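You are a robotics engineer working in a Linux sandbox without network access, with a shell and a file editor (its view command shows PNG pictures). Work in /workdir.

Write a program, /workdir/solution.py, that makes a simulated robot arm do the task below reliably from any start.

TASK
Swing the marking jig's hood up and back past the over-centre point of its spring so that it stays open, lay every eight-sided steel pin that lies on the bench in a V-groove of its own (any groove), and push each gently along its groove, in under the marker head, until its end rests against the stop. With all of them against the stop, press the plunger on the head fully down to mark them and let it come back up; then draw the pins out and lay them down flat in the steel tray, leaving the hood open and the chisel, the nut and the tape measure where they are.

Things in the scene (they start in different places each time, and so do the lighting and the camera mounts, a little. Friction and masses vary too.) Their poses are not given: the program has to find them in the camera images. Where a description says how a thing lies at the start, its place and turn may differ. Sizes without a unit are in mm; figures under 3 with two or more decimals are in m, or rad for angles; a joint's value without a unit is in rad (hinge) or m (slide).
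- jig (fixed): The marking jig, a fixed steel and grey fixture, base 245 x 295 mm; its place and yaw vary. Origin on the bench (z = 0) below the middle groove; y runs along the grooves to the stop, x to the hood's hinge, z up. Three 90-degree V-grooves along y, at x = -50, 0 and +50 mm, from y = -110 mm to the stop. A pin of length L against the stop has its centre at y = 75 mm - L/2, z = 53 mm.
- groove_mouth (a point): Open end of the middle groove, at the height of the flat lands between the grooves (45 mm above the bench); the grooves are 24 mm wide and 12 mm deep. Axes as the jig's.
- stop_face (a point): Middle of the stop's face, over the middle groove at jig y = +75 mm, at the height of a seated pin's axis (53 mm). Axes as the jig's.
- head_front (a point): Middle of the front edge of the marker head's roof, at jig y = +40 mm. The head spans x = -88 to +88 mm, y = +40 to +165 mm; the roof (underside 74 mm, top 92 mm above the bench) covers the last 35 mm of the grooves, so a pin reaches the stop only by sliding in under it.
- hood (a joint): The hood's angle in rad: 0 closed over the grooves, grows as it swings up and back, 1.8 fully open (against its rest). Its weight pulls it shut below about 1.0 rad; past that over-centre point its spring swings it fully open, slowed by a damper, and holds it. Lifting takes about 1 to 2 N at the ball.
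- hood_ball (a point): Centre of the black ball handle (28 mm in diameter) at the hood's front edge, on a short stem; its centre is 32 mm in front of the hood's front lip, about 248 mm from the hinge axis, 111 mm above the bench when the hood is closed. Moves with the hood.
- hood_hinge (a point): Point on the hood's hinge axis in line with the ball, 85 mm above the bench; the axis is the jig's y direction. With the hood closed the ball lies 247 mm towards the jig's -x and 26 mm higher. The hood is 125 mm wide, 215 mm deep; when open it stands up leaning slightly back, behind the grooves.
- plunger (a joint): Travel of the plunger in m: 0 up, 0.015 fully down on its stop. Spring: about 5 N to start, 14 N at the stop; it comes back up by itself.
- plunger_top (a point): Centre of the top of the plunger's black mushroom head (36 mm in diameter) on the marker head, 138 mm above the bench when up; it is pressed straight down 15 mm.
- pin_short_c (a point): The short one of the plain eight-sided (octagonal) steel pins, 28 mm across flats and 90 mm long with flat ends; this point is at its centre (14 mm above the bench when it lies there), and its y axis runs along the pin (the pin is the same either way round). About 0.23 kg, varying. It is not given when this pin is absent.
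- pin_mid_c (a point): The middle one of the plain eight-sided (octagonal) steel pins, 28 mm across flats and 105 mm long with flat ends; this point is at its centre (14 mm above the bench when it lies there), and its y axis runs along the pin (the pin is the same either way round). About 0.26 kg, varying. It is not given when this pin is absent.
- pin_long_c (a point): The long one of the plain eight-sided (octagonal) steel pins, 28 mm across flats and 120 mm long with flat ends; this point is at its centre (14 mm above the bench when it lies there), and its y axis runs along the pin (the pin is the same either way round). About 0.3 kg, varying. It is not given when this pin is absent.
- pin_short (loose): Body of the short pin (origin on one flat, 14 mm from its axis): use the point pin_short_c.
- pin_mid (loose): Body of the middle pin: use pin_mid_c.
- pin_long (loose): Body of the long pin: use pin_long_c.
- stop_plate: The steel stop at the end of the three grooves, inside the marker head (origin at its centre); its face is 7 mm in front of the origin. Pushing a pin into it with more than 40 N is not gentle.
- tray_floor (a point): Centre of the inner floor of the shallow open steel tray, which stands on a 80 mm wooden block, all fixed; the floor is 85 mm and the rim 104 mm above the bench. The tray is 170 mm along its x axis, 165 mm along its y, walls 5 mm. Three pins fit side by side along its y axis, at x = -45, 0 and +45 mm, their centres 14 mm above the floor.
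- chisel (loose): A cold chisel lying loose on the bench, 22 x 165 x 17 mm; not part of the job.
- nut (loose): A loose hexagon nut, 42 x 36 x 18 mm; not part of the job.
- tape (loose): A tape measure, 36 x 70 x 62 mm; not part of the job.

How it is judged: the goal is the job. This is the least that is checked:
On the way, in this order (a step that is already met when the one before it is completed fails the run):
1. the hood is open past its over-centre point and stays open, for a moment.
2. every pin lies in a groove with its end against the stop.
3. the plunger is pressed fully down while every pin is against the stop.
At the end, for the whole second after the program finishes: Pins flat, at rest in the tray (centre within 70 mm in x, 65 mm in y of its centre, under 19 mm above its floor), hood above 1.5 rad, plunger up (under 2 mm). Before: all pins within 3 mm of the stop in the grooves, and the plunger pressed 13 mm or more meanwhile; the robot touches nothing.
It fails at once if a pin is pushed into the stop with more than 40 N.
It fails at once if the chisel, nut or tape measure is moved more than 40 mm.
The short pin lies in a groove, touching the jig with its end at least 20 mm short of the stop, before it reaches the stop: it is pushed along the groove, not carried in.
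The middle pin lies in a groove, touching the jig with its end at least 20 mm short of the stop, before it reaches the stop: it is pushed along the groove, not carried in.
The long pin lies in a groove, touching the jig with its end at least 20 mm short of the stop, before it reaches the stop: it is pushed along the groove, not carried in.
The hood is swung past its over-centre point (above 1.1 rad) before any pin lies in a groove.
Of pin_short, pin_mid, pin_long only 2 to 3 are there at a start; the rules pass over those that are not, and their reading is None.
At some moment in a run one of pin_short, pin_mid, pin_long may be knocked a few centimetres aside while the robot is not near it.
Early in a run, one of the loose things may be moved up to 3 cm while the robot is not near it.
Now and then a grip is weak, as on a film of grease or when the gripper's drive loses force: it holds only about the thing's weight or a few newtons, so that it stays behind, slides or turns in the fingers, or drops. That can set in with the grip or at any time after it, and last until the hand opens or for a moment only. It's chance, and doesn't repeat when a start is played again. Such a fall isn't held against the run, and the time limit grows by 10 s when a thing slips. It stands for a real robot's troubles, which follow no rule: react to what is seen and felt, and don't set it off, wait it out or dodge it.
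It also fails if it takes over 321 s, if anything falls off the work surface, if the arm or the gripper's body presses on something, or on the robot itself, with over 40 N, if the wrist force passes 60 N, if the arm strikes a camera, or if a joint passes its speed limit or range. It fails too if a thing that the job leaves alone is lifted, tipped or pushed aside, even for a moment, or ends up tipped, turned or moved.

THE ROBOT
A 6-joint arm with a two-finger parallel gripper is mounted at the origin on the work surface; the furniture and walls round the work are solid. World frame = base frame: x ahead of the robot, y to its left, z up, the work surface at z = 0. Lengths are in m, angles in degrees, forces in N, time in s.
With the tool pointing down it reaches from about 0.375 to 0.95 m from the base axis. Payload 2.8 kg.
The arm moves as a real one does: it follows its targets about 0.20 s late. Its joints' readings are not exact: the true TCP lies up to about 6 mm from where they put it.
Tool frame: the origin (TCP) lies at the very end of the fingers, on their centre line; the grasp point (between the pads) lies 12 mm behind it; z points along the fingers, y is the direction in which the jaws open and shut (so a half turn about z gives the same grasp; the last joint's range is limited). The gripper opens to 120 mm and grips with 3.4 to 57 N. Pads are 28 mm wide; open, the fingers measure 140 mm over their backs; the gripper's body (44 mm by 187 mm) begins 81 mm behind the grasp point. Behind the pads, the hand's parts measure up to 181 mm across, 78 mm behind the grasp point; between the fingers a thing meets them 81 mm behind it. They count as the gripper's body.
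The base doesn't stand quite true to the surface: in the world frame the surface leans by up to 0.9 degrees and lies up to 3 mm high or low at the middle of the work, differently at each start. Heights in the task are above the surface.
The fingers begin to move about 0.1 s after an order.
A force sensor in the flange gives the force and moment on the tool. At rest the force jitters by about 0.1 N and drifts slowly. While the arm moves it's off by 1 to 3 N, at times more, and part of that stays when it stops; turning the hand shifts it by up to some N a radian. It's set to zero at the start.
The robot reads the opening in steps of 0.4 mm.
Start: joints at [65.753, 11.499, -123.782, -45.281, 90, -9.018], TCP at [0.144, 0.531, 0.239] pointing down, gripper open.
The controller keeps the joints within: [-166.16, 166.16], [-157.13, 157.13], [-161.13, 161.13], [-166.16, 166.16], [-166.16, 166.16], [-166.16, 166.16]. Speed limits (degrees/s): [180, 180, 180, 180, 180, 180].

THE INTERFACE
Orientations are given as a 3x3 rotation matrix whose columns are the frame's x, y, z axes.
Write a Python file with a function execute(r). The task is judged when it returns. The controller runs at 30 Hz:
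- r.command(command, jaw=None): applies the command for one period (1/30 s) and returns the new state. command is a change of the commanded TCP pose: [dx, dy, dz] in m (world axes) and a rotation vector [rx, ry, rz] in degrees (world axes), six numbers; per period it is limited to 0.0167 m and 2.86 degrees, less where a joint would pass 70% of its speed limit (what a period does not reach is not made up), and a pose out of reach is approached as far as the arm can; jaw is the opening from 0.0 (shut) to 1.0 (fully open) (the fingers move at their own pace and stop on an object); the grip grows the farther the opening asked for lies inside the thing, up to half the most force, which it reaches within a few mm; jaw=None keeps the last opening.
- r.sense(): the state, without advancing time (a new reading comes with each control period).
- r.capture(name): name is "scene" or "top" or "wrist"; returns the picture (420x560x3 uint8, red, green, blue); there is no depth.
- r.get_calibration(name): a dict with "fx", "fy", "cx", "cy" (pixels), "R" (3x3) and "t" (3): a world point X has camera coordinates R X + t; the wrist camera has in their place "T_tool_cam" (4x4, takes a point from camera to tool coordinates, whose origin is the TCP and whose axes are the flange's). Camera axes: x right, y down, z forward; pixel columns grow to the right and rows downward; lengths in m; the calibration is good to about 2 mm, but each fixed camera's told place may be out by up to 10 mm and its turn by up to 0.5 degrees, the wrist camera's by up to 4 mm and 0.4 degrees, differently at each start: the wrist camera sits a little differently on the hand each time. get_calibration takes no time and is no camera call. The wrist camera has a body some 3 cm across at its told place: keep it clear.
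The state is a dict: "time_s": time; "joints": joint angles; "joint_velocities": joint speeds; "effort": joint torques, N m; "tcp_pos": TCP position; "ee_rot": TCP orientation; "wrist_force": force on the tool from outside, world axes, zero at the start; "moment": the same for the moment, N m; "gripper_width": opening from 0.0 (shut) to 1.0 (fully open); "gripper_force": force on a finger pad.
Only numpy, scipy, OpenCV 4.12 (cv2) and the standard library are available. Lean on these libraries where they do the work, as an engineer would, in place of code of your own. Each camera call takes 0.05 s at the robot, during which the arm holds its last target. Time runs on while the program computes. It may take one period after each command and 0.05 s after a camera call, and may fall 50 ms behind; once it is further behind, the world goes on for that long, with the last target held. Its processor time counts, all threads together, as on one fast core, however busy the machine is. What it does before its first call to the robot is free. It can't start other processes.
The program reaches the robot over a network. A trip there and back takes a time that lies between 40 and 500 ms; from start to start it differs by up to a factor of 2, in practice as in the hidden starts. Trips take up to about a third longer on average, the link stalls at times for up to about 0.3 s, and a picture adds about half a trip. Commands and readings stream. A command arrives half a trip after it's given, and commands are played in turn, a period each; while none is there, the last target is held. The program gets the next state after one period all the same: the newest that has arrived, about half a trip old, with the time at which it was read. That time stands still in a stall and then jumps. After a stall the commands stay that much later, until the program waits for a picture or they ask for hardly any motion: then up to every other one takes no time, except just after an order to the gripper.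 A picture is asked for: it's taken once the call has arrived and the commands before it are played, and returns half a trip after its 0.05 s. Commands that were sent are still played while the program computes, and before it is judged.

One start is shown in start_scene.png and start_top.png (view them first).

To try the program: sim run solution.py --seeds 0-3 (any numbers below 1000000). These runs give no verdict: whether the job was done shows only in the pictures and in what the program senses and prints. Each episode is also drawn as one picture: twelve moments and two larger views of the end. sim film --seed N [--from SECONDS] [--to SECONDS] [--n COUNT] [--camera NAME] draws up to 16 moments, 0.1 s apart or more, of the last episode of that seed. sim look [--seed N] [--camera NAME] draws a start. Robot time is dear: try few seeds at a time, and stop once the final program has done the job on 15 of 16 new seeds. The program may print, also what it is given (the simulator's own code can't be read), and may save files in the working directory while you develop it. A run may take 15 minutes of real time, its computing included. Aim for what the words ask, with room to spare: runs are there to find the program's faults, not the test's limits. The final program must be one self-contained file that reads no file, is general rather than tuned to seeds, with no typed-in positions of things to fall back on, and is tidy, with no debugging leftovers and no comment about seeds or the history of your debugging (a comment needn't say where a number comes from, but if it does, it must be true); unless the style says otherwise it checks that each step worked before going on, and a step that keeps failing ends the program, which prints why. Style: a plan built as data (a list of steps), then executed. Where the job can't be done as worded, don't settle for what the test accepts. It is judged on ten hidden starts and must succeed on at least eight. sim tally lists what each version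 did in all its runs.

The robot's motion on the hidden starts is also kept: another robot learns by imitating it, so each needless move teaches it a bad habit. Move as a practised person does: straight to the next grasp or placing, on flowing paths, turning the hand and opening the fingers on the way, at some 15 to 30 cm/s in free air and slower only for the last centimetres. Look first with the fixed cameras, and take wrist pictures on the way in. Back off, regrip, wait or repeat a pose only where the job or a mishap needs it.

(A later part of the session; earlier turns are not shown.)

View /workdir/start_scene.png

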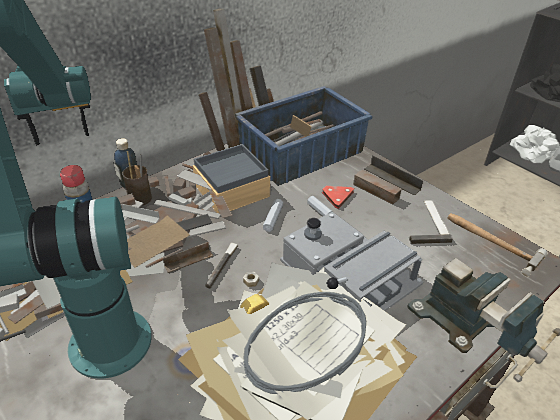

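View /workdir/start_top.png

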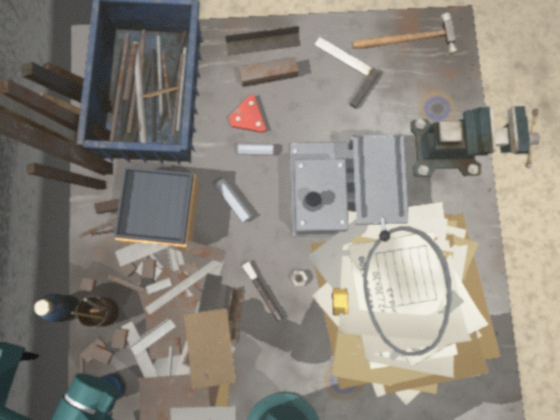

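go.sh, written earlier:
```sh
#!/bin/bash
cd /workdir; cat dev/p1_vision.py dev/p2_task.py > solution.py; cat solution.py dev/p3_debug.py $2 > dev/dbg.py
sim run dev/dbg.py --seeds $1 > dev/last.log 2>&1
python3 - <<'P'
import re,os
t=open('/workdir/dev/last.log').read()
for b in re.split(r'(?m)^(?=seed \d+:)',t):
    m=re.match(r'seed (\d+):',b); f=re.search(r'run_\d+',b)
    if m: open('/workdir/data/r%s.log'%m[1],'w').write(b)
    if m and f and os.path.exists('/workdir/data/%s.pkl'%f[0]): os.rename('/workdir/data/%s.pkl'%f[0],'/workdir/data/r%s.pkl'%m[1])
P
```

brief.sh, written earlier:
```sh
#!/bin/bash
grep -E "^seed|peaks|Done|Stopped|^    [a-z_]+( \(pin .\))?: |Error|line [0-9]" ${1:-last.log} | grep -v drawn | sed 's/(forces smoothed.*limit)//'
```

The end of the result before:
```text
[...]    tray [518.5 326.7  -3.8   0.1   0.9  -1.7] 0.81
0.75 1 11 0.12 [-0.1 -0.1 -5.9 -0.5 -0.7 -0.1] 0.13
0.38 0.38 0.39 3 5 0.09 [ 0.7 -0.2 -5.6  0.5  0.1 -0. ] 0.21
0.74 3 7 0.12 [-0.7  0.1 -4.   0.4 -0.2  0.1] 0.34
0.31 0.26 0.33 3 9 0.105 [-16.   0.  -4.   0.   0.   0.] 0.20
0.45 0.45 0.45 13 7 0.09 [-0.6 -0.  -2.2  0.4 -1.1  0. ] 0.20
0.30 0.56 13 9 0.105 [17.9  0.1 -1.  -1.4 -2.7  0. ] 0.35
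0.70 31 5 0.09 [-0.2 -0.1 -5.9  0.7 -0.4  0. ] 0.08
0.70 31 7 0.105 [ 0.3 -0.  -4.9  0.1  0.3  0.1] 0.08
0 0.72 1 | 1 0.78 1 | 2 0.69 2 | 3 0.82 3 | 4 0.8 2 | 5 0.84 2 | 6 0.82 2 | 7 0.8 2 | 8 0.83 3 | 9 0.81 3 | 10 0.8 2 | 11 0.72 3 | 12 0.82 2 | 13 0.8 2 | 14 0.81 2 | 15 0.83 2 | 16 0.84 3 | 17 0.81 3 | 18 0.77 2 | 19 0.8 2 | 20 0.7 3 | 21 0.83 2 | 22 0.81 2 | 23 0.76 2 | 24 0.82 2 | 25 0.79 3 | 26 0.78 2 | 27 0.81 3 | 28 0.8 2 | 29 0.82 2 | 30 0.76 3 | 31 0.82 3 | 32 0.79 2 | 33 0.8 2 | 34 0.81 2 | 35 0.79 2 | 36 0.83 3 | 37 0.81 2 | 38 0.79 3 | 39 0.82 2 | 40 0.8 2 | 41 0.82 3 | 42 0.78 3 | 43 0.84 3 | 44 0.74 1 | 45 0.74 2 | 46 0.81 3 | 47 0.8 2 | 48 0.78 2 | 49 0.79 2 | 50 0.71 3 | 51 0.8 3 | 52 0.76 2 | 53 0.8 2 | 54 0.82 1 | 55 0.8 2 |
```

```bash
cd /workdir/dev && cat ed.py && python3 - <<'E'
import pickle,numpy as np
for s in (8,1,3,13,14,31):
    L=pickle.load(open('../data/r%d.pkl'%s,'rb')); S=L['states']
    out=[]
    for k,(c,j,st) in enumerate(S):
        if j is not None and 20<j*120<28:
            f=np.array([x[2]['gripper_force'] for x in S[k:k+60]]); out.append('%d:%.0f@%.2f'%(j*120+.5,np.median(f[35:]),np.argmax(f>(5 if j*120>26 else 15))/30))
    print(s,out)
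E
```

```text
class Ed:
    def __init__(s,f): s.f=f; s.s=open(f).read()
    def __call__(s,a,b):
        assert s.s.count(a)==1,(s.s.count(a),a)
        s.s=s.s.replace(a,b); open(s.f,'w').write(s.s)
    def block(s,start,end,new):
        a=s.s.index(start); b=s.s.index(end,a) if end else len(s.s); s.s=s.s[:a]+new+s.s[b:]; open(s.f,'w').write(s.s)
v=Ed('p1_vision.py'); t=Ed('p2_task.py')
8 ['27:12@0.43', '23:28@0.30', '23:28@0.30', '23:28@0.30', '23:28@0.30', '23:28@0.27', '23:28@0.27']
1 ['27:12@0.47', '23:28@0.43', '23:28@0.33', '23:28@0.33', '23:28@0.30']
3 ['27:12@0.43', '23:28@0.30', '23:28@0.30', '23:27@0.57', '23:0@0.00', '23:5@0.43', '23:0@0.00', '23:nan@0.00']
13 ['27:12@0.43', '23:28@0.30', '23:28@0.50', '23:0@0.00', '23:0@0.00']
14 ['27:12@0.47', '23:28@0.40', '23:28@0.33', '23:28@0.33', '23:28@0.33', '23:28@0.33', '23:28@0.30']
31 ['27:12@0.40', '23:28@0.27', '23:28@0.27']
numpy/_core/fromnumeric.py:3860: RuntimeWarning: Mean of empty slice.
  return _methods._mean(a, axis=axis, dtype=dtype,
numpy/_core/_methods.py:144: RuntimeWarning: invalid value encountered in scalar divide
  ret = ret.dtype.type(ret / rcount)
```

```bash
cd /workdir/dev && cat > e2.py <<'E'
from ed import *
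v.block('def find_held_pin','def sweep','''def find_held_pin(view, pads, expected, length):
    """A pin in the fingers: where it is expected, unless it has clearly slid or turned between the pads."""
    def sighting(moves, rolls=(0,)):
        guesses = pads @ chain(moves, np.linalg.inv(pads) @ expected @ nudges(roll=rolls))
        return best_sighting([view], length, guesses, (3, 0.5, 2, 5, 3, 0.3))

    stayed = sighting(nudges(span(3, 1.5), z=span(4, 2)), span(15, 15))
    if stayed.score < 0.45:
        moved = max(sighting(nudges(span(24, 1.5), z=span(4, 2))),
                    sighting(chain(nudges(z=span(6, 3), pitch=span(88, 4)), nudges(span(15, 3)))), key=by_score)
        if moved.score > max(stayed.score + 0.15, 0.42):
            return moved.pose
    return stayed.pose if stayed.score > 0.3 else expected


''')
v('''Sighting = namedtuple("Sighting", "score pose length")
''','''Sighting = namedtuple("Sighting", "score pose length")
by_score = attrgetter("score")
''')
v('from itertools import product\n','from itertools import product\nfrom operator import attrgetter\n')
v('from collections import Counter, namedtuple\n','from collections import Counter, namedtuple\nfrom copy import copy\n')
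v.block('def find_pins(',None,'''def find_pins(views, centre, radius, lengths, possible, count=4, tilted=False):
    """Sightings of separate pins lying near centre, best first; possible(poses, length) rules poses out."""
    shifts = nudges(span(27, 3), pitch=span(40, 8) if tilted else (0,))
    depths = span(12, 4) * MM if tilted else span(6, 3) * MM
    rough = []
    for view in views:
        tried = 0
        for T in sweep(view, centre, radius):
            ray = local(T, view.eye)
            guesses = np.concatenate([T @ pose(ray / ray[2] * dz) @ shifts for dz in depths])
            guesses = guesses[possible(guesses, lengths[0])]
            if len(guesses):
                for length in lengths:
                    scores = pin_score(views, length, guesses, 3.0)
                    rough.append(Sighting(scores.max(), guesses[scores.argmax()], length))
                tried += 1
                if tried == count:
                    break
    fine = []
    for _, T, length in sorted(rough, key=by_score, reverse=True)[:count + 2]:
        T = fit(views, pin_edges(length), T, (4, 4, 3, 5, 4, 3) if tilted else (4, 4, 3, 0.3, 0.5, 3), (3, 1.5))
        if possible(T[None], length)[0]:
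            fine.append(Sighting(pin_score(views, length, T[None], 2.0)[0], T, length))
    return separate(fine)


def separate(sightings):
    """The sightings, best first, without those that overlap a better one."""
    kept = []
    for sighting in sorted(sightings, key=by_score, reverse=True):
        if all(axis_gap(other.pose, other.length, sighting.pose[:3, 3]) > 0.024 for other in kept):
            kept.append(sighting)
    return kept


def in_groove(jig, x, y):
    """A pin's pose in the groove at x, with its centre at y and its axis pointing away from the stop."""
    return jig @ pose((x, y, SEATED_Z), turn("z", -90))


def find_pins_in_grooves(view, jig, grooves, lengths):
    """The best sighting in each of the grooves, where the roof may hide a pin's far end."""
    view = copy(view)
    view.clear = view.clear.copy()
    view.cover(apply(jig, box_corners(ROOF_BOX)))
    return separate(best_sighting([view], length, in_groove(jig, x, STOP_Y - length / 2) @ nudges(range(0, 130, 2)),
                                  (3, 1, 1, 1, 0.3, 0.3)) for x, length in product(grooves, lengths))
''')
v('''PLUNGER_BOX =''','''ROOF_BOX = mm((-88, 40, 74), (88, 165, 92))
PLUNGER_BOX =''')

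# ---- scene
t('''        return (box_distance(PIN_AREA, point) < 0 and box_distance(BASE_BOX, local(self.jig, point)) > 0.008
                and box_distance(TRAY_BOX, local(self.tray, point)) > 0.008)''',
'''        return ((box_distance(PIN_AREA, points) < 0) & (box_distance(BASE_BOX, local(self.jig, points)) > 0.008)
                & (box_distance(TRAY_BOX, local(self.tray, points)) > 0.008))''')
t('def on_free_bench(self, point):','def on_free_bench(self, points):')
t.block('    def room(self','    def raised','''    def gaps(self, poses, points, pins=()):
        """For each pose, the distance of each point that it carries from the nearest solid."""
        cloud = points.reshape(-1, 3)
        world, extent = apply_each(poses, points), apply_each(poses, box_corners((cloud.min(0), cloud.max(0))))
        gaps = np.full(world.shape[:2], 0.03)
        for T, (low, high) in self.solids(pins):
            corners = local(T, extent)
            near = ((corners.max(1) > low - 0.03) & (corners.min(1) < high + 0.03)).all(1)
            if near.any():
                gaps[near] = np.minimum(gaps[near], box_distance((low, high), local(T, world[near])))
        return gaps

    def room(self, poses, points, pins=()):
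        return self.gaps(poses, points, pins).min(1)

''')
t.block('    def vacant(','    def groove_of','''    def resting(self, pin):
        """A test of the poses in which pin could lie: clear of other things, and borne at both halves."""
        def possible(poses, length):
            axis = np.outer(np.linspace(-0.5, 0.5, 7), (length, 0, 0))
            gaps = np.minimum(self.gaps(poses, axis, self.others(pin)), local(self.jig, apply_each(poses, axis))[..., 2])
            return (gaps.min(1) > 0.004) & (np.maximum(gaps[:, :4].min(1), gaps[:, 3:].min(1)) < PIN_RADIUS + 0.009)
        return possible

    def free_grooves(self, pin):
        return [x for x in GROOVES if all(self.groove_of(other) != x for other in self.others(pin))]

''')
t('''        in_groove = self.groove_of(pin) is not None
        _, along''','''        _, along''')
t('''        if in_groove:
            allowed &= (aside == 0) & (lean == 0) & (pitch == 0) & (turned == 0)
''','''        wanted = 7 * MM
        if self.groove_of(pin) is not None:
            front = local(self.jig, apply(facing, np.outer(along, (MM, 0, 0))))[:, 1] + PAD_HALF_WIDTH
            allowed &= (aside == 0) & (lean == 0) & (pitch == 0) & (turned == 0) & (front < ROOF_Y - 9 * MM)
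            wanted = 0
''')
t('''            room = self.room(poses, hand_points(opening), self.others(pin))
            cost = cost + np.where((room < 0) | too_high, np.inf, 8 * np.maximum((3 if in_groove else 7) - room / MM, 0))
            if view:
                cost += 80 * np.maximum(clutter(view, poses, opening) - 0.15, 0)''',
'''            room = self.room(poses, hand_points(opening), self.others(pin))
            cost = cost + np.where((room < 0) | too_high, np.inf, 8 * np.maximum(wanted - room, 0) / MM)
            if view:
                cost += 80 * np.maximum(clutter(view, poses, opening, facing) - 0.15, 0)''')
t('''    """Points on the fingers, the gripper's body and the camera, in the tool frame; for one opening or many."""
    finger = FINGER_POINTS + np.multiply.outer(opening, (0, 0.5, 0))[..., None, :]
''','''    """Points on and between the fingers, on the body and on the camera (tool frame); for one opening or many."""
    half = np.multiply.outer(opening, (0, 0.5, 0))[..., None, :]
    finger = np.concatenate([FINGER_POINTS + half, mm((-14, 0, 0), (14, 0, 0)) + 0.45 * half], -2)
''')
t.block('def clutter','# ---------------------------------------------------------------- the steps','''def clutter(view, poses, openings, pin_pose):
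    """For each pose, the share of the ground that a finger lands on or sweeps which is not the colour of the bench."""
    across = np.outer(openings / 2 + 0.014, np.linspace(0, 1, 24))
    strip = (across[:, :, None, None] * (0, 1, 0) + mm(*product(span(16, 8), [0], [-4]))).reshape(len(poses), -1, 3)
    shares = []
    for side in (1, -1):
        ground = apply_each(poses, strip * (1, side, 1))
        pixel = view.pixel(view.project(ground))
        counted = abs(local(pin_pose, ground)[..., 1]) > PIN_RADIUS + 0.008
        odd = (abs(view.blueness.take(pixel)) > 0.035) * view.clear.take(pixel)
        shares.append((odd * counted).sum(1) / np.maximum(counted.sum(1), 20))
    return np.maximum(*shares)


''')

# ---- job
t('''        way = self.scene.route(start, goal, max(opening or 0, self.arm.opening), held)
        way[0] = way[0]._replace(opening=opening)
''','''        widest = max(opening or 0, self.arm.opening)
        if widest > self.arm.opening and self.scene.room(start[None], hand_points(widest))[0] < 0.008:
            way = [*self.scene.route(start, goal, self.arm.opening), Waypoint(goal, opening=opening)]
        else:
            way = self.scene.route(start, goal, widest, held)
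            way[0] = way[0]._replace(opening=opening)
''')
t('''        vacant = scene.vacant(pin)
        return views, find_pins(views, spot + mm(30, -15, 0), 0.115, PIN_LENGTHS,
                                lambda T: scene.on_free_bench(T[:3, 3]) and vacant(T), count=5)''',
'''        resting = scene.resting(pin)
        return views, find_pins(views, spot + mm(30, -15, 0), 0.115, PIN_LENGTHS,
                                lambda T, length: scene.on_free_bench(T[:, :3, 3]) & resting(T, length), count=5)''')
t.block('    def search(self','    # ---- handling pins','''    def search(self, pin):
        """Looks for a pin that has fallen or been moved: round its last place first, then everywhere."""
        scene, lengths = self.scene, self.lengths_for(pin)
        places = [pin.pose[:3, 3], *apply(scene.jig, mm((0, 280, 0), (0, 0, 0))), scene.tray[:3, 3],
                  *apply(scene.jig, mm((-150, 170, 0), (150, 220, 0)))]
        for place in places if pin.real else []:
            x, y, _ = local(scene.jig, place)
            yaw = -90 if y < ROOF_Y else np.clip(heading(self.arm.target) - heading(scene.jig), -110, 20)
            self.travel(scene.raised(hand_at(scene.jig, (x, y, 0.2), yaw) @ pose(mm(-30, 25, 0)), 0.11), 0.11)
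            view = self.arm.look()
            sightings = find_pins_in_grooves(view, scene.jig, scene.free_grooves(pin), lengths) if y < 0.1 else []
            for height in mm(18, 105, 62, 40, 84):
                if all(sighting.score < CLEARLY_SEEN + 0.15 for sighting in sightings):
                    sightings += find_pins([view], scene.at_height(place, height), 0.17, lengths,
                                           scene.resting(pin), count=4, tilted=True)
            for score, pin.pose, pin.length in separate(sightings)[:2]:
                if score > CLEARLY_SEEN - 0.1 and self.look_closely(pin, view):
                    return
        self.low_views, sightings = self.look_under_scrap(pin)
        if not sightings or sightings[0].score < (PARTLY_SEEN if pin.real else CLEARLY_SEEN):
            if not pin.real and len(scene.pins) > 2:
                scene.pins.remove(pin)
            raise Mishap("the pin cannot be found")
        pin.pose, pin.known = sightings[0].pose, "covered"

    def look_closely(self, pin, *earlier):
        """Looks at a pin from above its grasp, since it may have been knocked; tells whether it is there."""
        scene, centre, lengths = self.scene, pin.pose[:3, 3], self.lengths_for(pin)
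        grasp, opening = scene.plan_grasp(pin, self.arm.target)
        level = pose(centre - grasp[:3, 1] * local(grasp, centre)[1], turn("z", heading(grasp)))
        opening = max(opening, 52 * MM)
        self.travel(scene.raised(hand_at(level, mm(-25, 0, 105)), opening, 0.01), opening)
        pin.view = view = self.arm.look()
        if box_distance(CRATE_BOX, local(scene.crate, centre)) < 0.11:
            crate, match = align(view, CRATE, scene.crate @ nudges(span(4, 2), span(8, 2)), (2, 3, 1, 0.1, 0.1, 0.5))
            if match > 0.4:
                scene.crate = crate
        resting, groove = scene.resting(pin), scene.groove_of(pin)
        if groove is not None:
            sightings, enough = find_pins_in_grooves(view, scene.jig, [groove], lengths), CLEARLY_SEEN - 0.1
        elif pin.known == "covered":
            sightings, enough = find_pins([*self.low_views, view], centre, 0.02, lengths, resting, 3), 0
        else:
            sightings, enough = find_pins([*earlier, view], centre, 0.02, lengths, resting, 2, bool(earlier)), CLEARLY_SEEN
            if not earlier and all(sighting.score < enough for sighting in sightings):
                sightings = find_pins([view], centre, 0.1, lengths, resting, 3)
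        if not sightings or sightings[0].score < enough:
            return False
        _, pin.pose, pin.length = sightings[0]
        if pin.known != "covered":
            pin.known, pin.seen_whole = "exactly", pin.seen_whole or groove is None
        return True

''')
t.block('    def close_fingers','    def look_at_held','''    def close_fingers(self, opening, force):
        """Closes on a thing; if the grip feels weak, lets go and closes once more."""
        arm = self.arm
        for _ in range(2):
            firm = arm.set_opening(opening, lambda: arm.state["gripper_force"] > force or arm.opening < 25 * MM)
            if not 25 * MM < arm.opening < 33 * MM:
                raise Mishap("the fingers did not close on it")
            if firm:
                return
            arm.set_opening(NARROW, lambda: arm.opening > NARROW - 2 * MM)
        raise Mishap("the grip is too weak")

    def locate(self, pin):
        """Makes sure of a pin's place."""
        if pin.known == "lost":
            self.search(pin)
        if pin.known in ("roughly", "covered") and not self.look_closely(pin):
            pin.known = "lost"
            raise Mishap("the pin is not where it was")

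    def take(self, index):
        """Grips a pin wherever it lies; one that is under the marker head is to be drawn out first."""
        arm, scene, pin = self.arm, self.scene, self.scene.pins[index]
        if pin.known == "held":
            return
        self.locate(pin)
        grasp, opening = scene.plan_grasp(pin, arm.target)
        in_groove, height = scene.groove_of(pin) is not None, local(scene.jig, pin.pose[:3, 3])[2]
        pin.known, pin.view = "lost", None
        standoff = shifted(grasp, scene.standoff(grasp, opening))
        descent = [Waypoint(shifted(standoff, 0.038 * UP), 0.15), Waypoint(shifted(grasp, 0.022 * UP), 0.08),
                   Waypoint(grasp, 0.06)]
        above = shifted(standoff, (0.09 if in_groove else 0.07) * UP)
        self.travel(scene.raised(above, opening, 0.004), opening, then=descent)
        arm.settle()
        self.close_fingers(FIRM_GRIP, 15)
        centre = pin.pose[:3, 3] - grasp[:3, 1] * local(grasp, pin.pose[:3, 3])[1]
        axis = pin.pose[:3, 0] @ grasp[:3, :3]
        tilt = np.degrees(np.arctan(-axis[2] / axis[0]))
        pin.grip = pose(local(grasp, centre), turn("y", tilt)) @ FACE_DOWN
        pin.known, pin.real = "held", True
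        under_roof = local(scene.jig, centre)[1] + pin.length / 2 - ROOF_Y + 0.012
        if in_groove and under_roof > 0:
            first = Waypoint(shifted(grasp, scene.jig[:3, :3] @ (0, -under_roof, 0.0015)), 0.08)
        else:
            first = Waypoint(shifted(standoff, 0.025 * UP), 0.15)
        self.leave_upwards(max(0.09, height + 0.055), [first])

''')
t.block('        hand, edges = self.arm.hand, pin_edges(pin.length)','        view.cover(apply(hand @ pin.grip','''        hand = self.arm.hand
        pads = hand @ pose((0, 0, -TIP_BELOW_AXIS)) @ FACE_DOWN
        pin.grip = np.linalg.inv(hand) @ find_held_pin(view, pads, hand @ pin.grip, pin.length)
''')
t('''    def plan_grasp(self, pin, hand, gap, view=None):
        """The hand's pose and opening for the easiest grip that has room; gap is the room wanted beside the pin."""
        facing = self.facing(pin, hand)
''','''    def plan_grasp(self, pin, hand):
        """The hand's pose and opening for the easiest grip that has room."""
        facing, on_bench = self.facing(pin, hand), local(self.jig, pin.pose[:3, 3])[2] < 0.022
        gap = 0.016 if pin.known == "covered" else 0.007 if on_bench else NARROW / 2 - PIN_RADIUS
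        view = pin.view if on_bench and pin.known == "exactly" else None
''')
t('''    grip: np.ndarray = None''','''    view: View = None  # the picture that showed it last
    grip: np.ndarray = None''')
t.block('    def in_groove(self','    def longest','')
t.block('    def lay_in_groove','    def push_to_stop','''    def place_in_groove(self, pin):
        """Where to lay the held pin: with it and the hand just clear of the marker head's roof."""
        y = ROOF_Y - (0.011 if pin.seen_whole else 0.018) - self.longest(pin) + pin.length / 2
        places = in_groove(self.scene.jig, pin.groove, y) @ nudges(range(0, 40, 4))
        hands = np.array([shifted(pin.hand_for(place), 0.015 * UP) for place in places])
        return places[np.argmax(np.minimum(self.scene.room(hands, hand_points(NARROW)), 0.009))]

    def lay_in_groove(self, index):
        """Lays the pin in a free groove."""
        scene, pin = self.scene, self.scene.pins[index]
        laid = scene.pins[:index]
        choice = GROOVES[PIN_LENGTHS.index(self.longest(pin))]
        pin.groove = min(scene.free_grooves(pin), key=lambda x: abs(x - choice))
        self.travel(shifted(pin.hand_for(self.place_in_groove(pin)), 0.085 * UP), held=pin)
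        view = self.look_at_held(pin)
        for other in laid:
            view.cover(apply(other.pose, box_corners(other.box)))
        jig, match = align(view, OPEN_JIG, scene.jig @ nudges(span(3, 1.5), span(3, 1.5)), (2, 2, 2, 0.2, 0.2, 0.3))
        if match > 0.3:
            for other in laid:
                other.pose = jig @ np.linalg.inv(scene.jig) @ other.pose
            scene.jig = jig
        self.lay(pin, self.place_in_groove(pin), LAND_Z - SEATED_Z, NARROW)

''')
t('''        arm.follow([Waypoint(behind(local(scene.jig, pin.pose[:3, 3])[1] - pin.length / 2 - 0.008), 0.12)], blend=0.35)
''','''        tail = behind(local(scene.jig, pin.pose[:3, 3])[1] - pin.length / 2 - 0.008)
        dip = local(tail, apply(arm.target, mm((-14, 0, 0), (14, 0, 0))))[:, 2].max()
        rise = [Waypoint(shifted(arm.target, (dip + 0.002) * UP), 0.04)] if dip > 0.0025 else []
        arm.follow([*rise, Waypoint(tail, 0.12)], blend=0.35)
''')
t('self.in_groove(pin, STOP_Y - length / 2)','in_groove(scene.jig, pin.groove, STOP_Y - length / 2)')
t('''        if pin.known == "lost":
            self.search(pin)
        if not (scene.in_tray''','''        if pin.known == "held":
            return
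        self.locate(pin)
        if not (scene.in_tray''')
t('''        in_groove, height = scene.groove_of(pin) is not None,''','''        seated, height = scene.groove_of(pin) is not None,''')
t('(0.09 if in_groove else 0.07)','(0.09 if seated else 0.07)')
t('if in_groove and under_roof > 0','if seated and under_roof > 0')
t("contact = arm.feel(-up, 4 * MM, 0.011, 4.5, zero)","contact = arm.feel(-up, 4 * MM, 0.014, 4.5, zero)")
p=Ed('p3_debug.py')
p("wrap(G,'align',a_align)","""def a_held(r,t,view,pads,exp,l): LOG['ev'].append((len(LOG['pics'])-1,view.camera,'pin',l,r))
wrap(G,'find_held_pin',a_held); wrap(G,'find_pins_in_grooves',lambda r,t,v,*a:a_find(r,t,[v]))
wrap(G,'best_sighting',lambda r,t,v,l,g,s:say('    held %.2f'%r.score) if s[1]==.5 else 0)
wrap(Job,'look_closely',lambda r,t,j,p,*a:LOG.setdefault('scene',[]).append((len(LOG['pics'])-1,j.scene.jig,j.scene.tray,j.scene.crate)))
wrap(G,'align',a_align)""")
E
python3 e2.py && cat > drop.py <<'E'

# ======== injected drops (development only)
import random
DROPS=[]
class Dropper(Rec):
    hold=0; n=0; wait=None; until=0
    def command(s,c,j=None):
        job=JOB[0] if JOB else None
        if j is not None and abs(j-FIRM_GRIP/FULL_OPENING)<1e-6:
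            s.wait=DROPS[s.n] if s.n<len(DROPS) else None; s.n+=1; s.hold=0
        elif j is not None: s.wait=None
        if s.wait is not None and job and any(p.known=='held' for p in job.scene.pins):
            s.hold+=1; k=round(s.wait*30)
            if s.hold==k: j=0.32; say('DROP',local(job.scene.jig,job.arm.hand[:3,3])*1e3)
            if s.hold==k+DUR: j=FIRM_GRIP/FULL_OPENING; s.wait=None
        return Rec.command(s,c,j)
DUR=9
_R=Rec
def execute(r):
    name='run_%d'%(time.time()*1000); print(name)
    try: _execute(Dropper(r))
    except Exception: print(traceback.format_exc())
    finally: pickle.dump(LOG,open('/workdir/data/%s.pkl'%name,'wb'))
E
./go.sh 3,13,31,7; ./brief.sh
```

```text
seed 3: ran (98.63 s, 13.82 s of it while the program computed)
  peaks : {'wrist_N': 22.6, 'joint_speed': 0.4}
    lay_in_groove (pin 3): it slipped from the fingers.
    take (pin 3): the fingers did not close on it.
    take (pin 3): the fingers did not close on it.
    take (pin 3): the fingers did not close on it.
    take (pin 3): the fingers did not close on it.
    take (pin 3): the fingers did not close on it.
    Stopped: this step failed 5 times.
seed 13: ran (74.56 s, 2.17 s of it while the program computed)
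  peaks : {'wrist_N': 29.59, 'joint_speed': 0.49}
    Done: 2 pins marked and laid in the tray.
seed 31: ran (96.74 s, 1.77 s of it while the program computed)
  peaks : {'wrist_N': 28.2, 'joint_speed': 0.45}
    Done: 3 pins marked and laid in the tray.
seed 7: ran (104.27 s, 1.99 s of it while the program computed)
  peaks : {'wrist_N': 27.36, 'joint_speed': 0.58}
    Done: 3 pins marked and laid in the tray.
```

```bash
cd /workdir/dev && cut -c1-170 ../data/r3.log | tail -n +30 | head -70; python3 show.py 3 40 99; python3 bump.py 3 43.5 47 3
```

View /workdir/pics/z.png

```text
      28.8   route 3 cpu 0.14
      31.6     held 0.70
      31.6   grip [-1.4  0.1 -2.7  0.2 -0.4  0.1]
      31.6   align OPEN_JIG [ 549.5 -197.6   -5.9    0.    -0.5    1.3] 0.54 cpu 0.05
      34.0   feel [-49.6 -33.1  50.9] [-5.6 -0.1  3.8]
      34.3 lay_in_groove done (1,)
      37.8   feel [-49.6 -59.6  50.3] [-1.  -9.9 -2.3]
      37.8 push_to_stop done (1,)
      37.8   grasp (array([-16.,  42.,  -4.,   5.,   0., 180.]), np.float64(0.12)) cpu 0.46
      40.8   align CRATE [648.7 215.2  -5.2   0.1  -0.5  -3.5] 0.45 cpu 0.10
      40.8   pins 1 0.67 [677.5 164.   16.4  -0.   -0.1 158.8] 105 cpu 0.03
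      40.8   grasp (array([-16.,  42.,  -4.,   5.,   0., 180.]), np.float64(0.12)) cpu 0.48
      43.7 take done (2,)
      43.7   route 3 cpu 0.20
      46.6     held 0.24
      46.6     held 0.22
      46.6     held 0.22
      46.6   grip [-16.   -0.   -0.2   0.    0.    0. ]
      46.6   align OPEN_JIG [ 549.8 -197.9   -3.5    0.    -0.7    1.3] 0.51 cpu 0.05
      48.3   feel [ -0.9 -39.4  57. ] [-1.5 -1.3  2. ]
    lay_in_groove (pin 3): it slipped from the fingers.
      50.7   pins 1 0.74 [ 549.5 -213.5   48.9    0.5    0.1  -88.6] 105 cpu 0.16
      50.7   grasp (array([ 0.,  0., -4., -0.,  0., -0.]), np.float64(0.038)) cpu 0.00
      51.9   pins 1 0.35 [ 550.2 -215.    49.2    0.4    0.   -88.7] 105 cpu 0.10
      54.1   pins 1 0.11 [602.6 -24.7  22.8   1.2   7.9   0.2] 105; -0.10 [491.2 201.4  26.1   1.5  -9.7  83.3] 105 cpu 1.88
      54.1   pins 1 0.42 [433.2 172.1  89.1   3.8  -6.6 164.3] 105; 0.41 [451.1 110.5 106.1   1.   -9.6 174.6] 105 cpu 0.48
      54.1   pins 1 0.20 [488.1 151.   54.8  -1.5 -10.2  82.3] 105; 0.15 [516.4 -28.4  71.9   1.1  40.1 176.9] 105 cpu 1.07
      54.1   pins 1 0.18 [626.1 -22.3  37.9   0.4   8.7 178.7] 105; -0.08 [495.9 211.6  49.3   1.  -40.   94.7] 105 cpu 1.16
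      54.1   pins 1 0.54 [435.3 172.5  92.4  -2.8 -16.3 176.7] 105 cpu 0.39
      54.1   grasp (array([  4.,   0.,  -4.,   0.,   0., 180.]), np.float64(0.038)) cpu 0.00
      58.2   pins 2 0.53 [433.3 175.2  89.2  -3.    0.4 173.9] 105 cpu 0.32
      58.2 search done 
      58.2   grasp (array([  0.,  -0.,  -4.,   0.,   0., 180.]), np.float64(0.038)) cpu 0.01
    take (pin 3): the fingers did not close on it.
      62.9   pins 1 0.34 [389.4 111.2  12.6  -4.2  -0.5 174. ] 105; 0.30 [263.1 202.7   5.1  -3.9  -0.3  84.2] 105 cpu 1.82
      62.9   pins 1 0.45 [431.2 142.4 105.9  -1.4   9.  177.1] 105 cpu 0.49
      62.9   pins 1 0.32 [285.9 168.5  49.7   1.7  23.   98.8] 105; 0.17 [294.2 207.2  57.4   1.2  -6.7  80.2] 105 cpu 2.00
      62.9   pins 1 0.43 [446.8 292.7  30.8  -3.5   1.1 173.7] 105; 0.26 [284.6 176.6  46.7   0.8  -1.   83.1] 105 cpu 1.62
      62.9   pins 1 0.57 [390.5 184.6  91.8   2.6  -6.7 174.7] 105; 0.54 [430.7 151.9  83.   -0.1   1.3 174.7] 105 cpu 0.68
      62.9   grasp (array([ -0.,   0.,  -4.,   0.,   0., 180.]), np.float64(0.038)) cpu 0.00
      66.7   pins 2 0.47 [389.5 176.9  92.4  -0.3  -6.8 173.5] 105 cpu 0.27
      66.7   grasp (array([  0.,  -0.,  -4.,   0.,   0., 180.]), np.float64(0.038)) cpu 0.25
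      68.1   pins 2 0.50 [431.4 152.6  87.4   0.   -0.1 176.3] 105 cpu 0.35
      68.1 search done 
      68.1   grasp (array([ -0.,  24.,  -4.,   5.,   0., 180.]), np.float64(0.086)) cpu 0.06
    take (pin 3): the fingers did not close on it.
      72.9   pins 1 0.40 [447.7 301.1  24.7  -4.9   1.  173.3] 105; 0.30 [265.2 175.4  14.3  -2.2   0.6  84.6] 105 cpu 1.83
      72.9   pins 1 0.63 [388.7 176.3  94.   -2.3  -6.8 174. ] 105 cpu 0.60
      72.9   pins 1 0.30 [283.3 178.   45.5   2.2   0.9  84.2] 105; 0.21 [358.3 309.6  48.9  -3.8  -0.7 174.6] 105 cpu 1.96
      72.9   pins 1 0.50 [283.  176.8  42.9  -1.4   6.2  87.8] 105; 0.41 [447.8 302.   22.9  -5.5   0.9 173.3] 105 cpu 1.72
      72.9   pins 1 0.68 [388.6 183.9  92.4  -1.4  -8.  174.9] 105; 0.51 [386.6 154.8  91.8   0.8  -9.5 176. ] 105 cpu 0.66
      72.9   grasp (array([  0.,  -0.,  -4.,   0.,   0., 180.]), np.float64(0.038)) cpu 0.00
      77.0   pins 2 0.52 [424.1 177.9 106.8   0.5   8.  174.2] 105 cpu 0.33
      77.0 search done 
      77.0   grasp (array([ -0.,   0.,  -4.,   0.,   0., 180.]), np.float64(0.038)) cpu 0.00
    take (pin 3): the fingers did not close on it.
      81.8   pins 1 0.41 [450.8 295.7  21.5   3.3   5.2 174.1] 105; 0.33 [267.7 170.8  14.8  -0.5   0.3  83.7] 105 cpu 1.67
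      81.8   pins 1 0.55 [429.  181.2  99.4   3.1   6.  174.4] 105; 0.52 [432.4 143.6 110.1   2.5   7.4 174.2] 105 cpu 0.46
      81.8   pins 1 0.30 [285.3 175.4  44.8   0.5  -0.2  83.9] 105 cpu 2.10
      81.8   pins 1 0.51 [449.7 291.6  31.9  -0.2   4.  173.1] 105; 0.31 [287.8 206.7  42.9  -0.4  -7.7  79.5] 105 cpu 1.52
      81.8   pins 1 0.54 [431.4 154.1  89.4  -3.    3.9 174. ] 105; 0.53 [381.2 197.4  91.1  -1.1  -9.6 175.4] 105 cpu 0.54
      81.8   grasp (array([  0.,   0.,  -4.,   0.,   0., 180.]), np.float64(0.038)) cpu 0.00
      85.1   pins 2 0.53 [434.  183.7  87.4  -2.6   0.6 173.5] 105 cpu 0.23
      85.1 search done 
      85.1   grasp (array([  0.,  -0.,  -4.,   0.,   0., 180.]), np.float64(0.038)) cpu 0.03
    take (pin 3): the fingers did not close on it.
      89.9   pins 1 0.38 [433.9 102.1   9.7   2.9   1.  174.1] 105; 0.32 [452.9 290.2  10.1  -4.6   0.6 174.1] 105 cpu 2.76
      89.9   pins 1 0.60 [391.  185.8 100.5  -0.9 -15.3 173.9] 105; 0.51 [430.7 153.3  96.4   0.6   1.3 176.9] 105 cpu 0.58
      89.9   pins 1 0.31 [286.1 158.   49.1  -1.9  -6.2  83.8] 105; 0.13 [415.3 299.8  50.8  -2.9  31.9   6.3] 105 cpu 1.36
      89.9   pins 1 0.30 [283.7 156.1  46.8  -0.2  16.4  94.5] 105; 0.17 [431.  106.4  23.2  -0.2  26.1 171. ] 105 cpu 0.98
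43.56 [679.4 120.2  14. ] [  5.4  -0.1 -21.1] F [0.1 0.4 5.9] M [ 5.9 -0.8 -0.3] w 52 g 3 
43.66 [680.3 119.4  14.6] [  5.3  -0.3 -21.2] F [ 0.2 -3.1  8.7] M [ 0.9 -1.5 -1. ] w 28 g 25 
43.76 [680.8 119.3  15. ] [  5.3  -0.4 -21.2] F [ 0.3 -2.   6.4] M [-0.3 -2.2 -0.8] w 27 g 26 
43.86 [680.8 119.3  15. ] [  5.3  -0.4 -21.2] F [-0.4 -2.   7.2] M [ 0.5 -1.4 -0.7] w 27 g 26 
43.96 [680.8 119.3  15. ] [  5.3  -0.4 -21.2] F [-0.  -1.7  7.4] M [ 1.1 -1.3 -0.6] w 27 g 26 
44.06 [680.8 119.3  15. ] [  5.3  -0.4 -21.2] F [ 0.  -1.6  7.6] M [ 0.9 -1.3 -0.7] w 27 g 26 
44.16 [679.5 119.2  15.7] [  5.2  -0.2 -21.1] F [-0.1 -1.3 -2.5] M [-0.8  0.9 -0.1] w 25 g 25 
44.25 [676.7 117.   21.2] [  5.    0.2 -20.9] F [-0.7 -1.4 -5. ] M [-2.   0.8 -0. ] w 25 g 25 
44.35 [677.5 112.2  35.3] [  5.    0.1 -21. ] F [ 0.5 -0.7 -4.8] M [-1.7 -0.2 -0.1] w 25 g 25 
44.46 [678.2 109.1  52.6] [  5.1  -0.1 -21.2] F [-0.2 -1.9 -3.4] M [-1.9 -0.3 -0.1] w 25 g 25 
44.56 [677.5 106.6  68.1] [  5.1  -0.1 -21.4] F [-0.  -0.8 -4.5] M [-0.8 -0.2 -0.2] w 25 g 25 
44.65 [675.3 100.8  82.4] [  5.1  -0.  -22.6] F [ 1.  -1.3 -3.4] M [-0.9 -0.5 -0.2] w 25 g 25 
44.76 [670.4  86.9  99.1] [  5.    0.1 -25.3] F [ 0.1 -1.5 -3.7] M [-1.  -0.3 -0.1] w 25 g 25 
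44.85 [664.7  70.9 112.9] [  4.8   0.2 -28.3] F [-0.1 -2.  -4.1] M [-1.3  0.1 -0.1] w 25 g 25 
44.95 [657.9  51.9 128. ] [  4.5   0.3 -32. ] F [-0.2 -2.  -4.2] M [-1.5  0.1 -0.2] w 25 g 25 
45.06 [650.2  30.6 144.3] [  4.2   0.4 -36.1] F [ 0.3 -1.5 -4.9] M [-1.5  0.2 -0.2] w 25 g 25 
45.16 [643.   10.9 159.3] [  4.    0.5 -40. ] F [ 0.5 -0.6 -4.5] M [-1.5  0.2 -0.2] w 25 g 25 
45.25 [636.3  -7.3 173.1] [  3.8   0.5 -43.5] F [ 0.7 -1.6 -3.7] M [-1.4  0.2 -0.1] w 25 g 25 
45.36 [628.6 -28.8 189.1] [  3.5   0.6 -47.7] F [ 1.  -1.1 -3.2] M [-1.4  0.2  0. ] w 25 g 25 
45.46 [621.9 -48.4 202. ] [  3.3   0.5 -51.5] F [-0.1 -2.  -1.5] M [-1.2  0.3 -0.1] w 25 g 25 
45.56 [615.3 -67.8 209.1] [  3.2   0.4 -55.3] F [-0.4 -1.9 -1.8] M [-1.   0.2 -0. ] w 25 g 25 
45.65 [607.8 -85.5 207.7] [  2.8   0.6 -58.9] F [-0.2 -1.9 -1.2] M [-1.1 -0.3 -0. ] w 25 g 25 
45.76 [ 597.7 -107.   201. ] [  2.3   0.7 -63.2] F [-0.8 -2.4 -2.7] M [-1.1  1.6  0.1] w 25 g 25 
45.86 [ 592.  -128.5  194.3] [  2.3   0.4 -67.3] F [-0.7 -2.7 -2.3] M [-1.3  0.1 -0.1] w 25 g 25 
45.96 [ 583.6 -149.2  182.6] [  1.9   0.5 -71.4] F [-1.  -1.2 -3.5] M [-1.   0.5 -0.1] w 25 g 25 
46.06 [ 576.3 -170.4  171.6] [  1.6   0.4 -75.5] F [-0.6 -2.1 -3.3] M [-1.   0.3 -0. ] w 25 g 25 
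46.16 [ 568.8 -191.5  160.4] [  1.3   0.3 -79.6] F [-0.4 -0.6 -4.7] M [-1.1  0.4  0. ] w 25 g 25 
46.26 [ 561.6 -210.6  150. ] [  1.    0.2 -83.3] F [-1.2 -1.3 -3.8] M [-1.5  0.6 -0.1] w 25 g 25 
46.35 [ 556.7 -224.1  142.4] [  0.9   0.1 -85.9] F [-1.1 -1.8 -3.6] M [-1.9  0.4 -0.1] w 25 g 25 
46.46 [ 552.8 -232.2  135.9] [  0.7   0.1 -87.6] F [-0.6 -2.3 -3.6] M [-1.4  0.5 -0.1] w 25 g 25 
46.56 [ 551.7 -235.2  133.7] [  0.6   0.1 -88.2] F [-1.3 -1.7 -4. ] M [-1.1  0.4 -0.1] w 25 g 25 
46.96 [ 550.6 -237.1  131.6] [  0.5   0.  -88.6] F [-0.5 -1.6 -3.3] M [-0.8  0.3 -0.1] w 25 g 25
```

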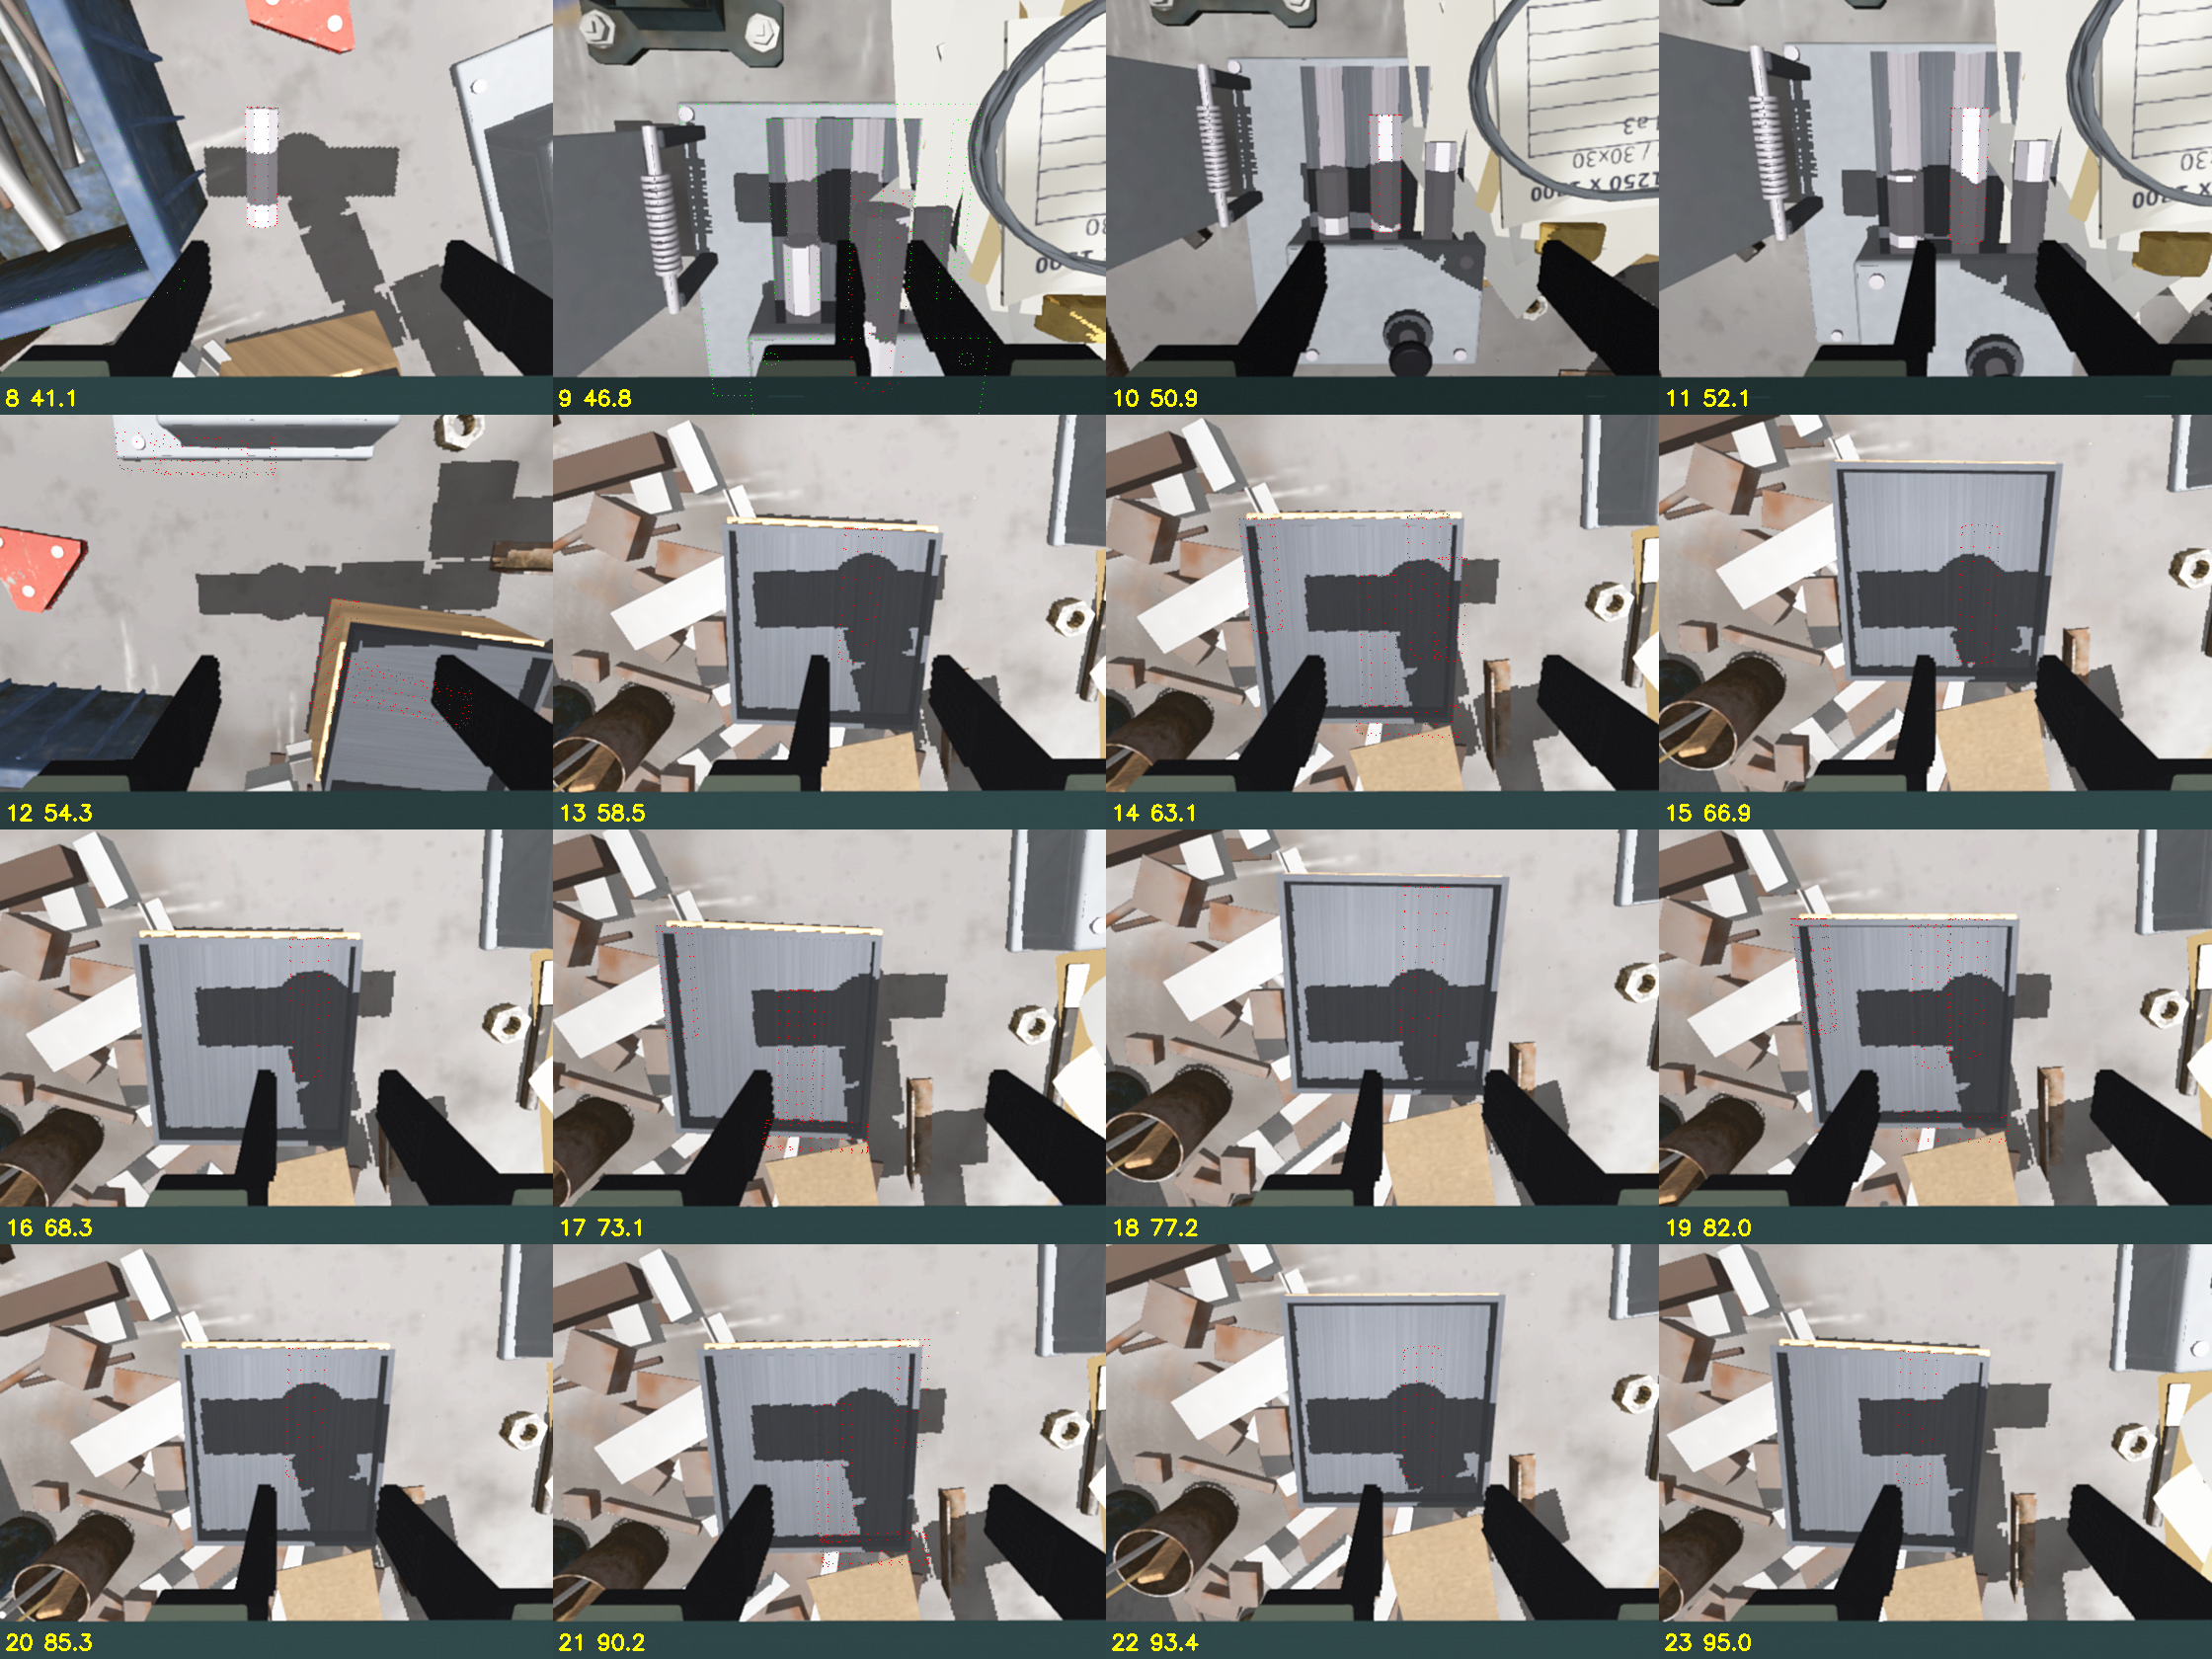

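```bash
cd /workdir/dev && cat > t8.py <<'E'
exec(open('p1_vision.py').read()+open('p2_task.py').read())
import pickle,time
np.set_printoptions(precision=2,suppress=True,linewidth=200)
def lift(view,T,l):
    pts=np.array([[(x*l,y,z) for x in np.linspace(-.4,.4,9)] for y,z in ((0,.014),(.022,0),(-.022,0))])
    b=view.brightness.take(view.pixel(view.project(apply(T,pts))))
    return np.median(b[0]-np.maximum(b[1],b[2])),np.median(b[0]-(b[1]+b[2])/2)
for seed in (14,8,1,13,31,7,3):
    L=pickle.load(open('../data/r%s.pkl'%seed,'rb')); P=L['pics']; J=None; a=[];zs=[]
    for i,cam,n,l,T in L['ev']:
        s=P[i][3]; w=s['gripper_width']*.12
        if P[i][0]!='wrist': continue
        if 'JIG' in n: J=T
        if n=='pin' and w>.035:
            v=View(P[i][1],P[i][2],cam); z=local(J,T[:3,3])[2]*1e3
            a.append('%d:z%.0f(%.2f %.2f)'%(i,z,*lift(v,T,l)))
    print(seed,' '.join(a))
E
python3 t8.py; grep -h feel ../data/r{13,31,7}.log | grep -v "50\.[0-9]\]\|12[0-9]\.[0-9] 1"
```

```text
14 5:z13(0.45 0.52) 6:z15(-0.00 0.27) 6:z17(-0.00 0.27) 6:z13(0.31 0.46) 8:z13(0.44 0.45) 10:z11(0.43 0.46) 15:z98(0.63 0.67) 15:z97(0.56 0.60) 15:z100(0.62 0.62)
8 4:z19(0.33 0.52) 6:z13(0.57 0.59) 8:z11(0.52 0.54) 13:z97(0.66 0.67) 13:z99(0.63 0.64) 13:z98(0.64 0.65)
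1 5:z16(0.02 0.38) 6:z17(-0.05 -0.02) 6:z17(0.46 0.49) 6:z16(-0.01 0.02) 8:z15(0.36 0.36) 12:z100(0.56 0.58) 12:z100(0.52 0.53)
13 5:z20(-0.52 -0.19) 6:z19(0.52 0.54) 8:z16(0.41 0.42) 12:z99(0.71 0.73) 12:z100(0.65 0.73)
31 4:z10(0.62 0.62) 6:z14(0.49 0.50) 8:z13(0.45 0.46) 13:z97(0.63 0.80) 13:z96(0.81 0.82) 13:z95(0.80 0.83)
7 5:z15(0.46 0.71) 6:z15(-0.10 0.17) 8:z15(0.47 0.50) 10:z19(0.48 0.56) 10:z15(0.48 0.56) 15:z101(0.50 0.63) 15:z101(0.69 0.70) 15:z101(0.65 0.72)
3 4:z16(0.42 0.42) 6:z17(0.42 0.43) 8:z21(0.42 0.44) 10:z52(0.43 0.62) 11:z53(0.69 0.71) 12:z25(0.21 0.57) 12:z94(-0.04 -0.02) 12:z59(-0.07 0.14) 12:z40(0.20 0.46) 12:z97(-0.03 -0.01) 13:z94(-0.04 -0.03) 14:z18(-1.03 -0.54) 14:z110(-0.02 0.01) 14:z56(-0.31 -0.07) 14:z35(-1.37 -1.17) 14:z97(-0.02 0.07) 15:z97(-0.02 -0.01) 16:z92(0.00 0.00) 17:z29(-1.33 -1.12) 17:z99(-0.02 -0.01) 17:z52(-0.27 -0.26) 17:z49(-0.27 -0.15) 17:z97(-0.00 0.01) 18:z111(-0.04 -0.01) 19:z26(-1.37 -1.16) 19:z104(0.00 0.02) 19:z51(-0.25 0.08) 19:z36(-1.38 -1.18) 19:z94(-0.00 0.02) 20:z92(-0.01 -0.01) 21:z14(-0.27 -0.17) 21:z105(-0.01 0.17) 21:z55(-0.32 0.08) 21:z53(-0.32 0.09) 21:z96(-0.02 0.36) 22:z105(-0.06 -0.03) 23:z92(-0.01 0.01)
      25.5   feel [ 50.1 -16.9  49.5] [0.7 2.2 4. ]
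      29.3   feel [ 50.3 -28.7  50. ] [ 4.7 -7.8 -1.5]
      40.9   feel [  0.4 -23.8  48.5] [0.4 3.3 4.6]
      45.0   feel [  0.2 -43.8  49.9] [ 5.  -7.8 -0.5]
      60.1   feel ('tray', array([ 29.4, -14.2,  97.4])) [ 3.2 -0.6  5. ]
      70.9   feel ('tray', array([-26.9,  -7. ,  97. ])) [ 3.5 -1.2  3.8]
      21.1   feel [ 49.6 -16.5  44.8] [-8.4 -0.2  5.6]
      36.0   feel [  0.1 -23.6  46.7] [-7.4 -1.3  4.9]
      52.4   feel [-48.8 -33.6  48.5] [-2.5 -1.9  2.7]
      71.7   feel ('tray', array([ 46.8, -14.4,  96.9])) [-4.1 -2.9  4.1]
      82.1   feel ('tray', array([-43.7,  -6. ,  96.5])) [-2.7 -2.8  3.3]
      93.1   feel ('tray', array([ 1.3,  2. , 96.4])) [-3.2 -3.1  3.6]
      32.4   feel [-49.8 -27.9  51. ] [-3.1 -9.5 -1.1]
      47.2   feel [  0.2 -57.8  51.1] [-3.4 -9.4 -1.7]
      58.4   feel [ 49.9 -22.4  49.6] [-8.1 -0.1  5.1]
      62.3   feel [ 50.1 -43.5  51.1] [ -3.2 -10.3  -1.8]
      68.6   feel [-19.3 125.  122.9] [-15.6   0.2  18.2]
      78.0   feel ('tray', array([ 46.3, -14.5,  95.5])) [-3.8 -2.9  4.1]
      89.2   feel ('tray', array([-44.2,   0.4,  95.6])) [-3.3 -2.3  2. ]
     100.5   feel ('tray', array([ 1.2, -6.7, 95.8])) [-4.  -1.8  3.8]
```

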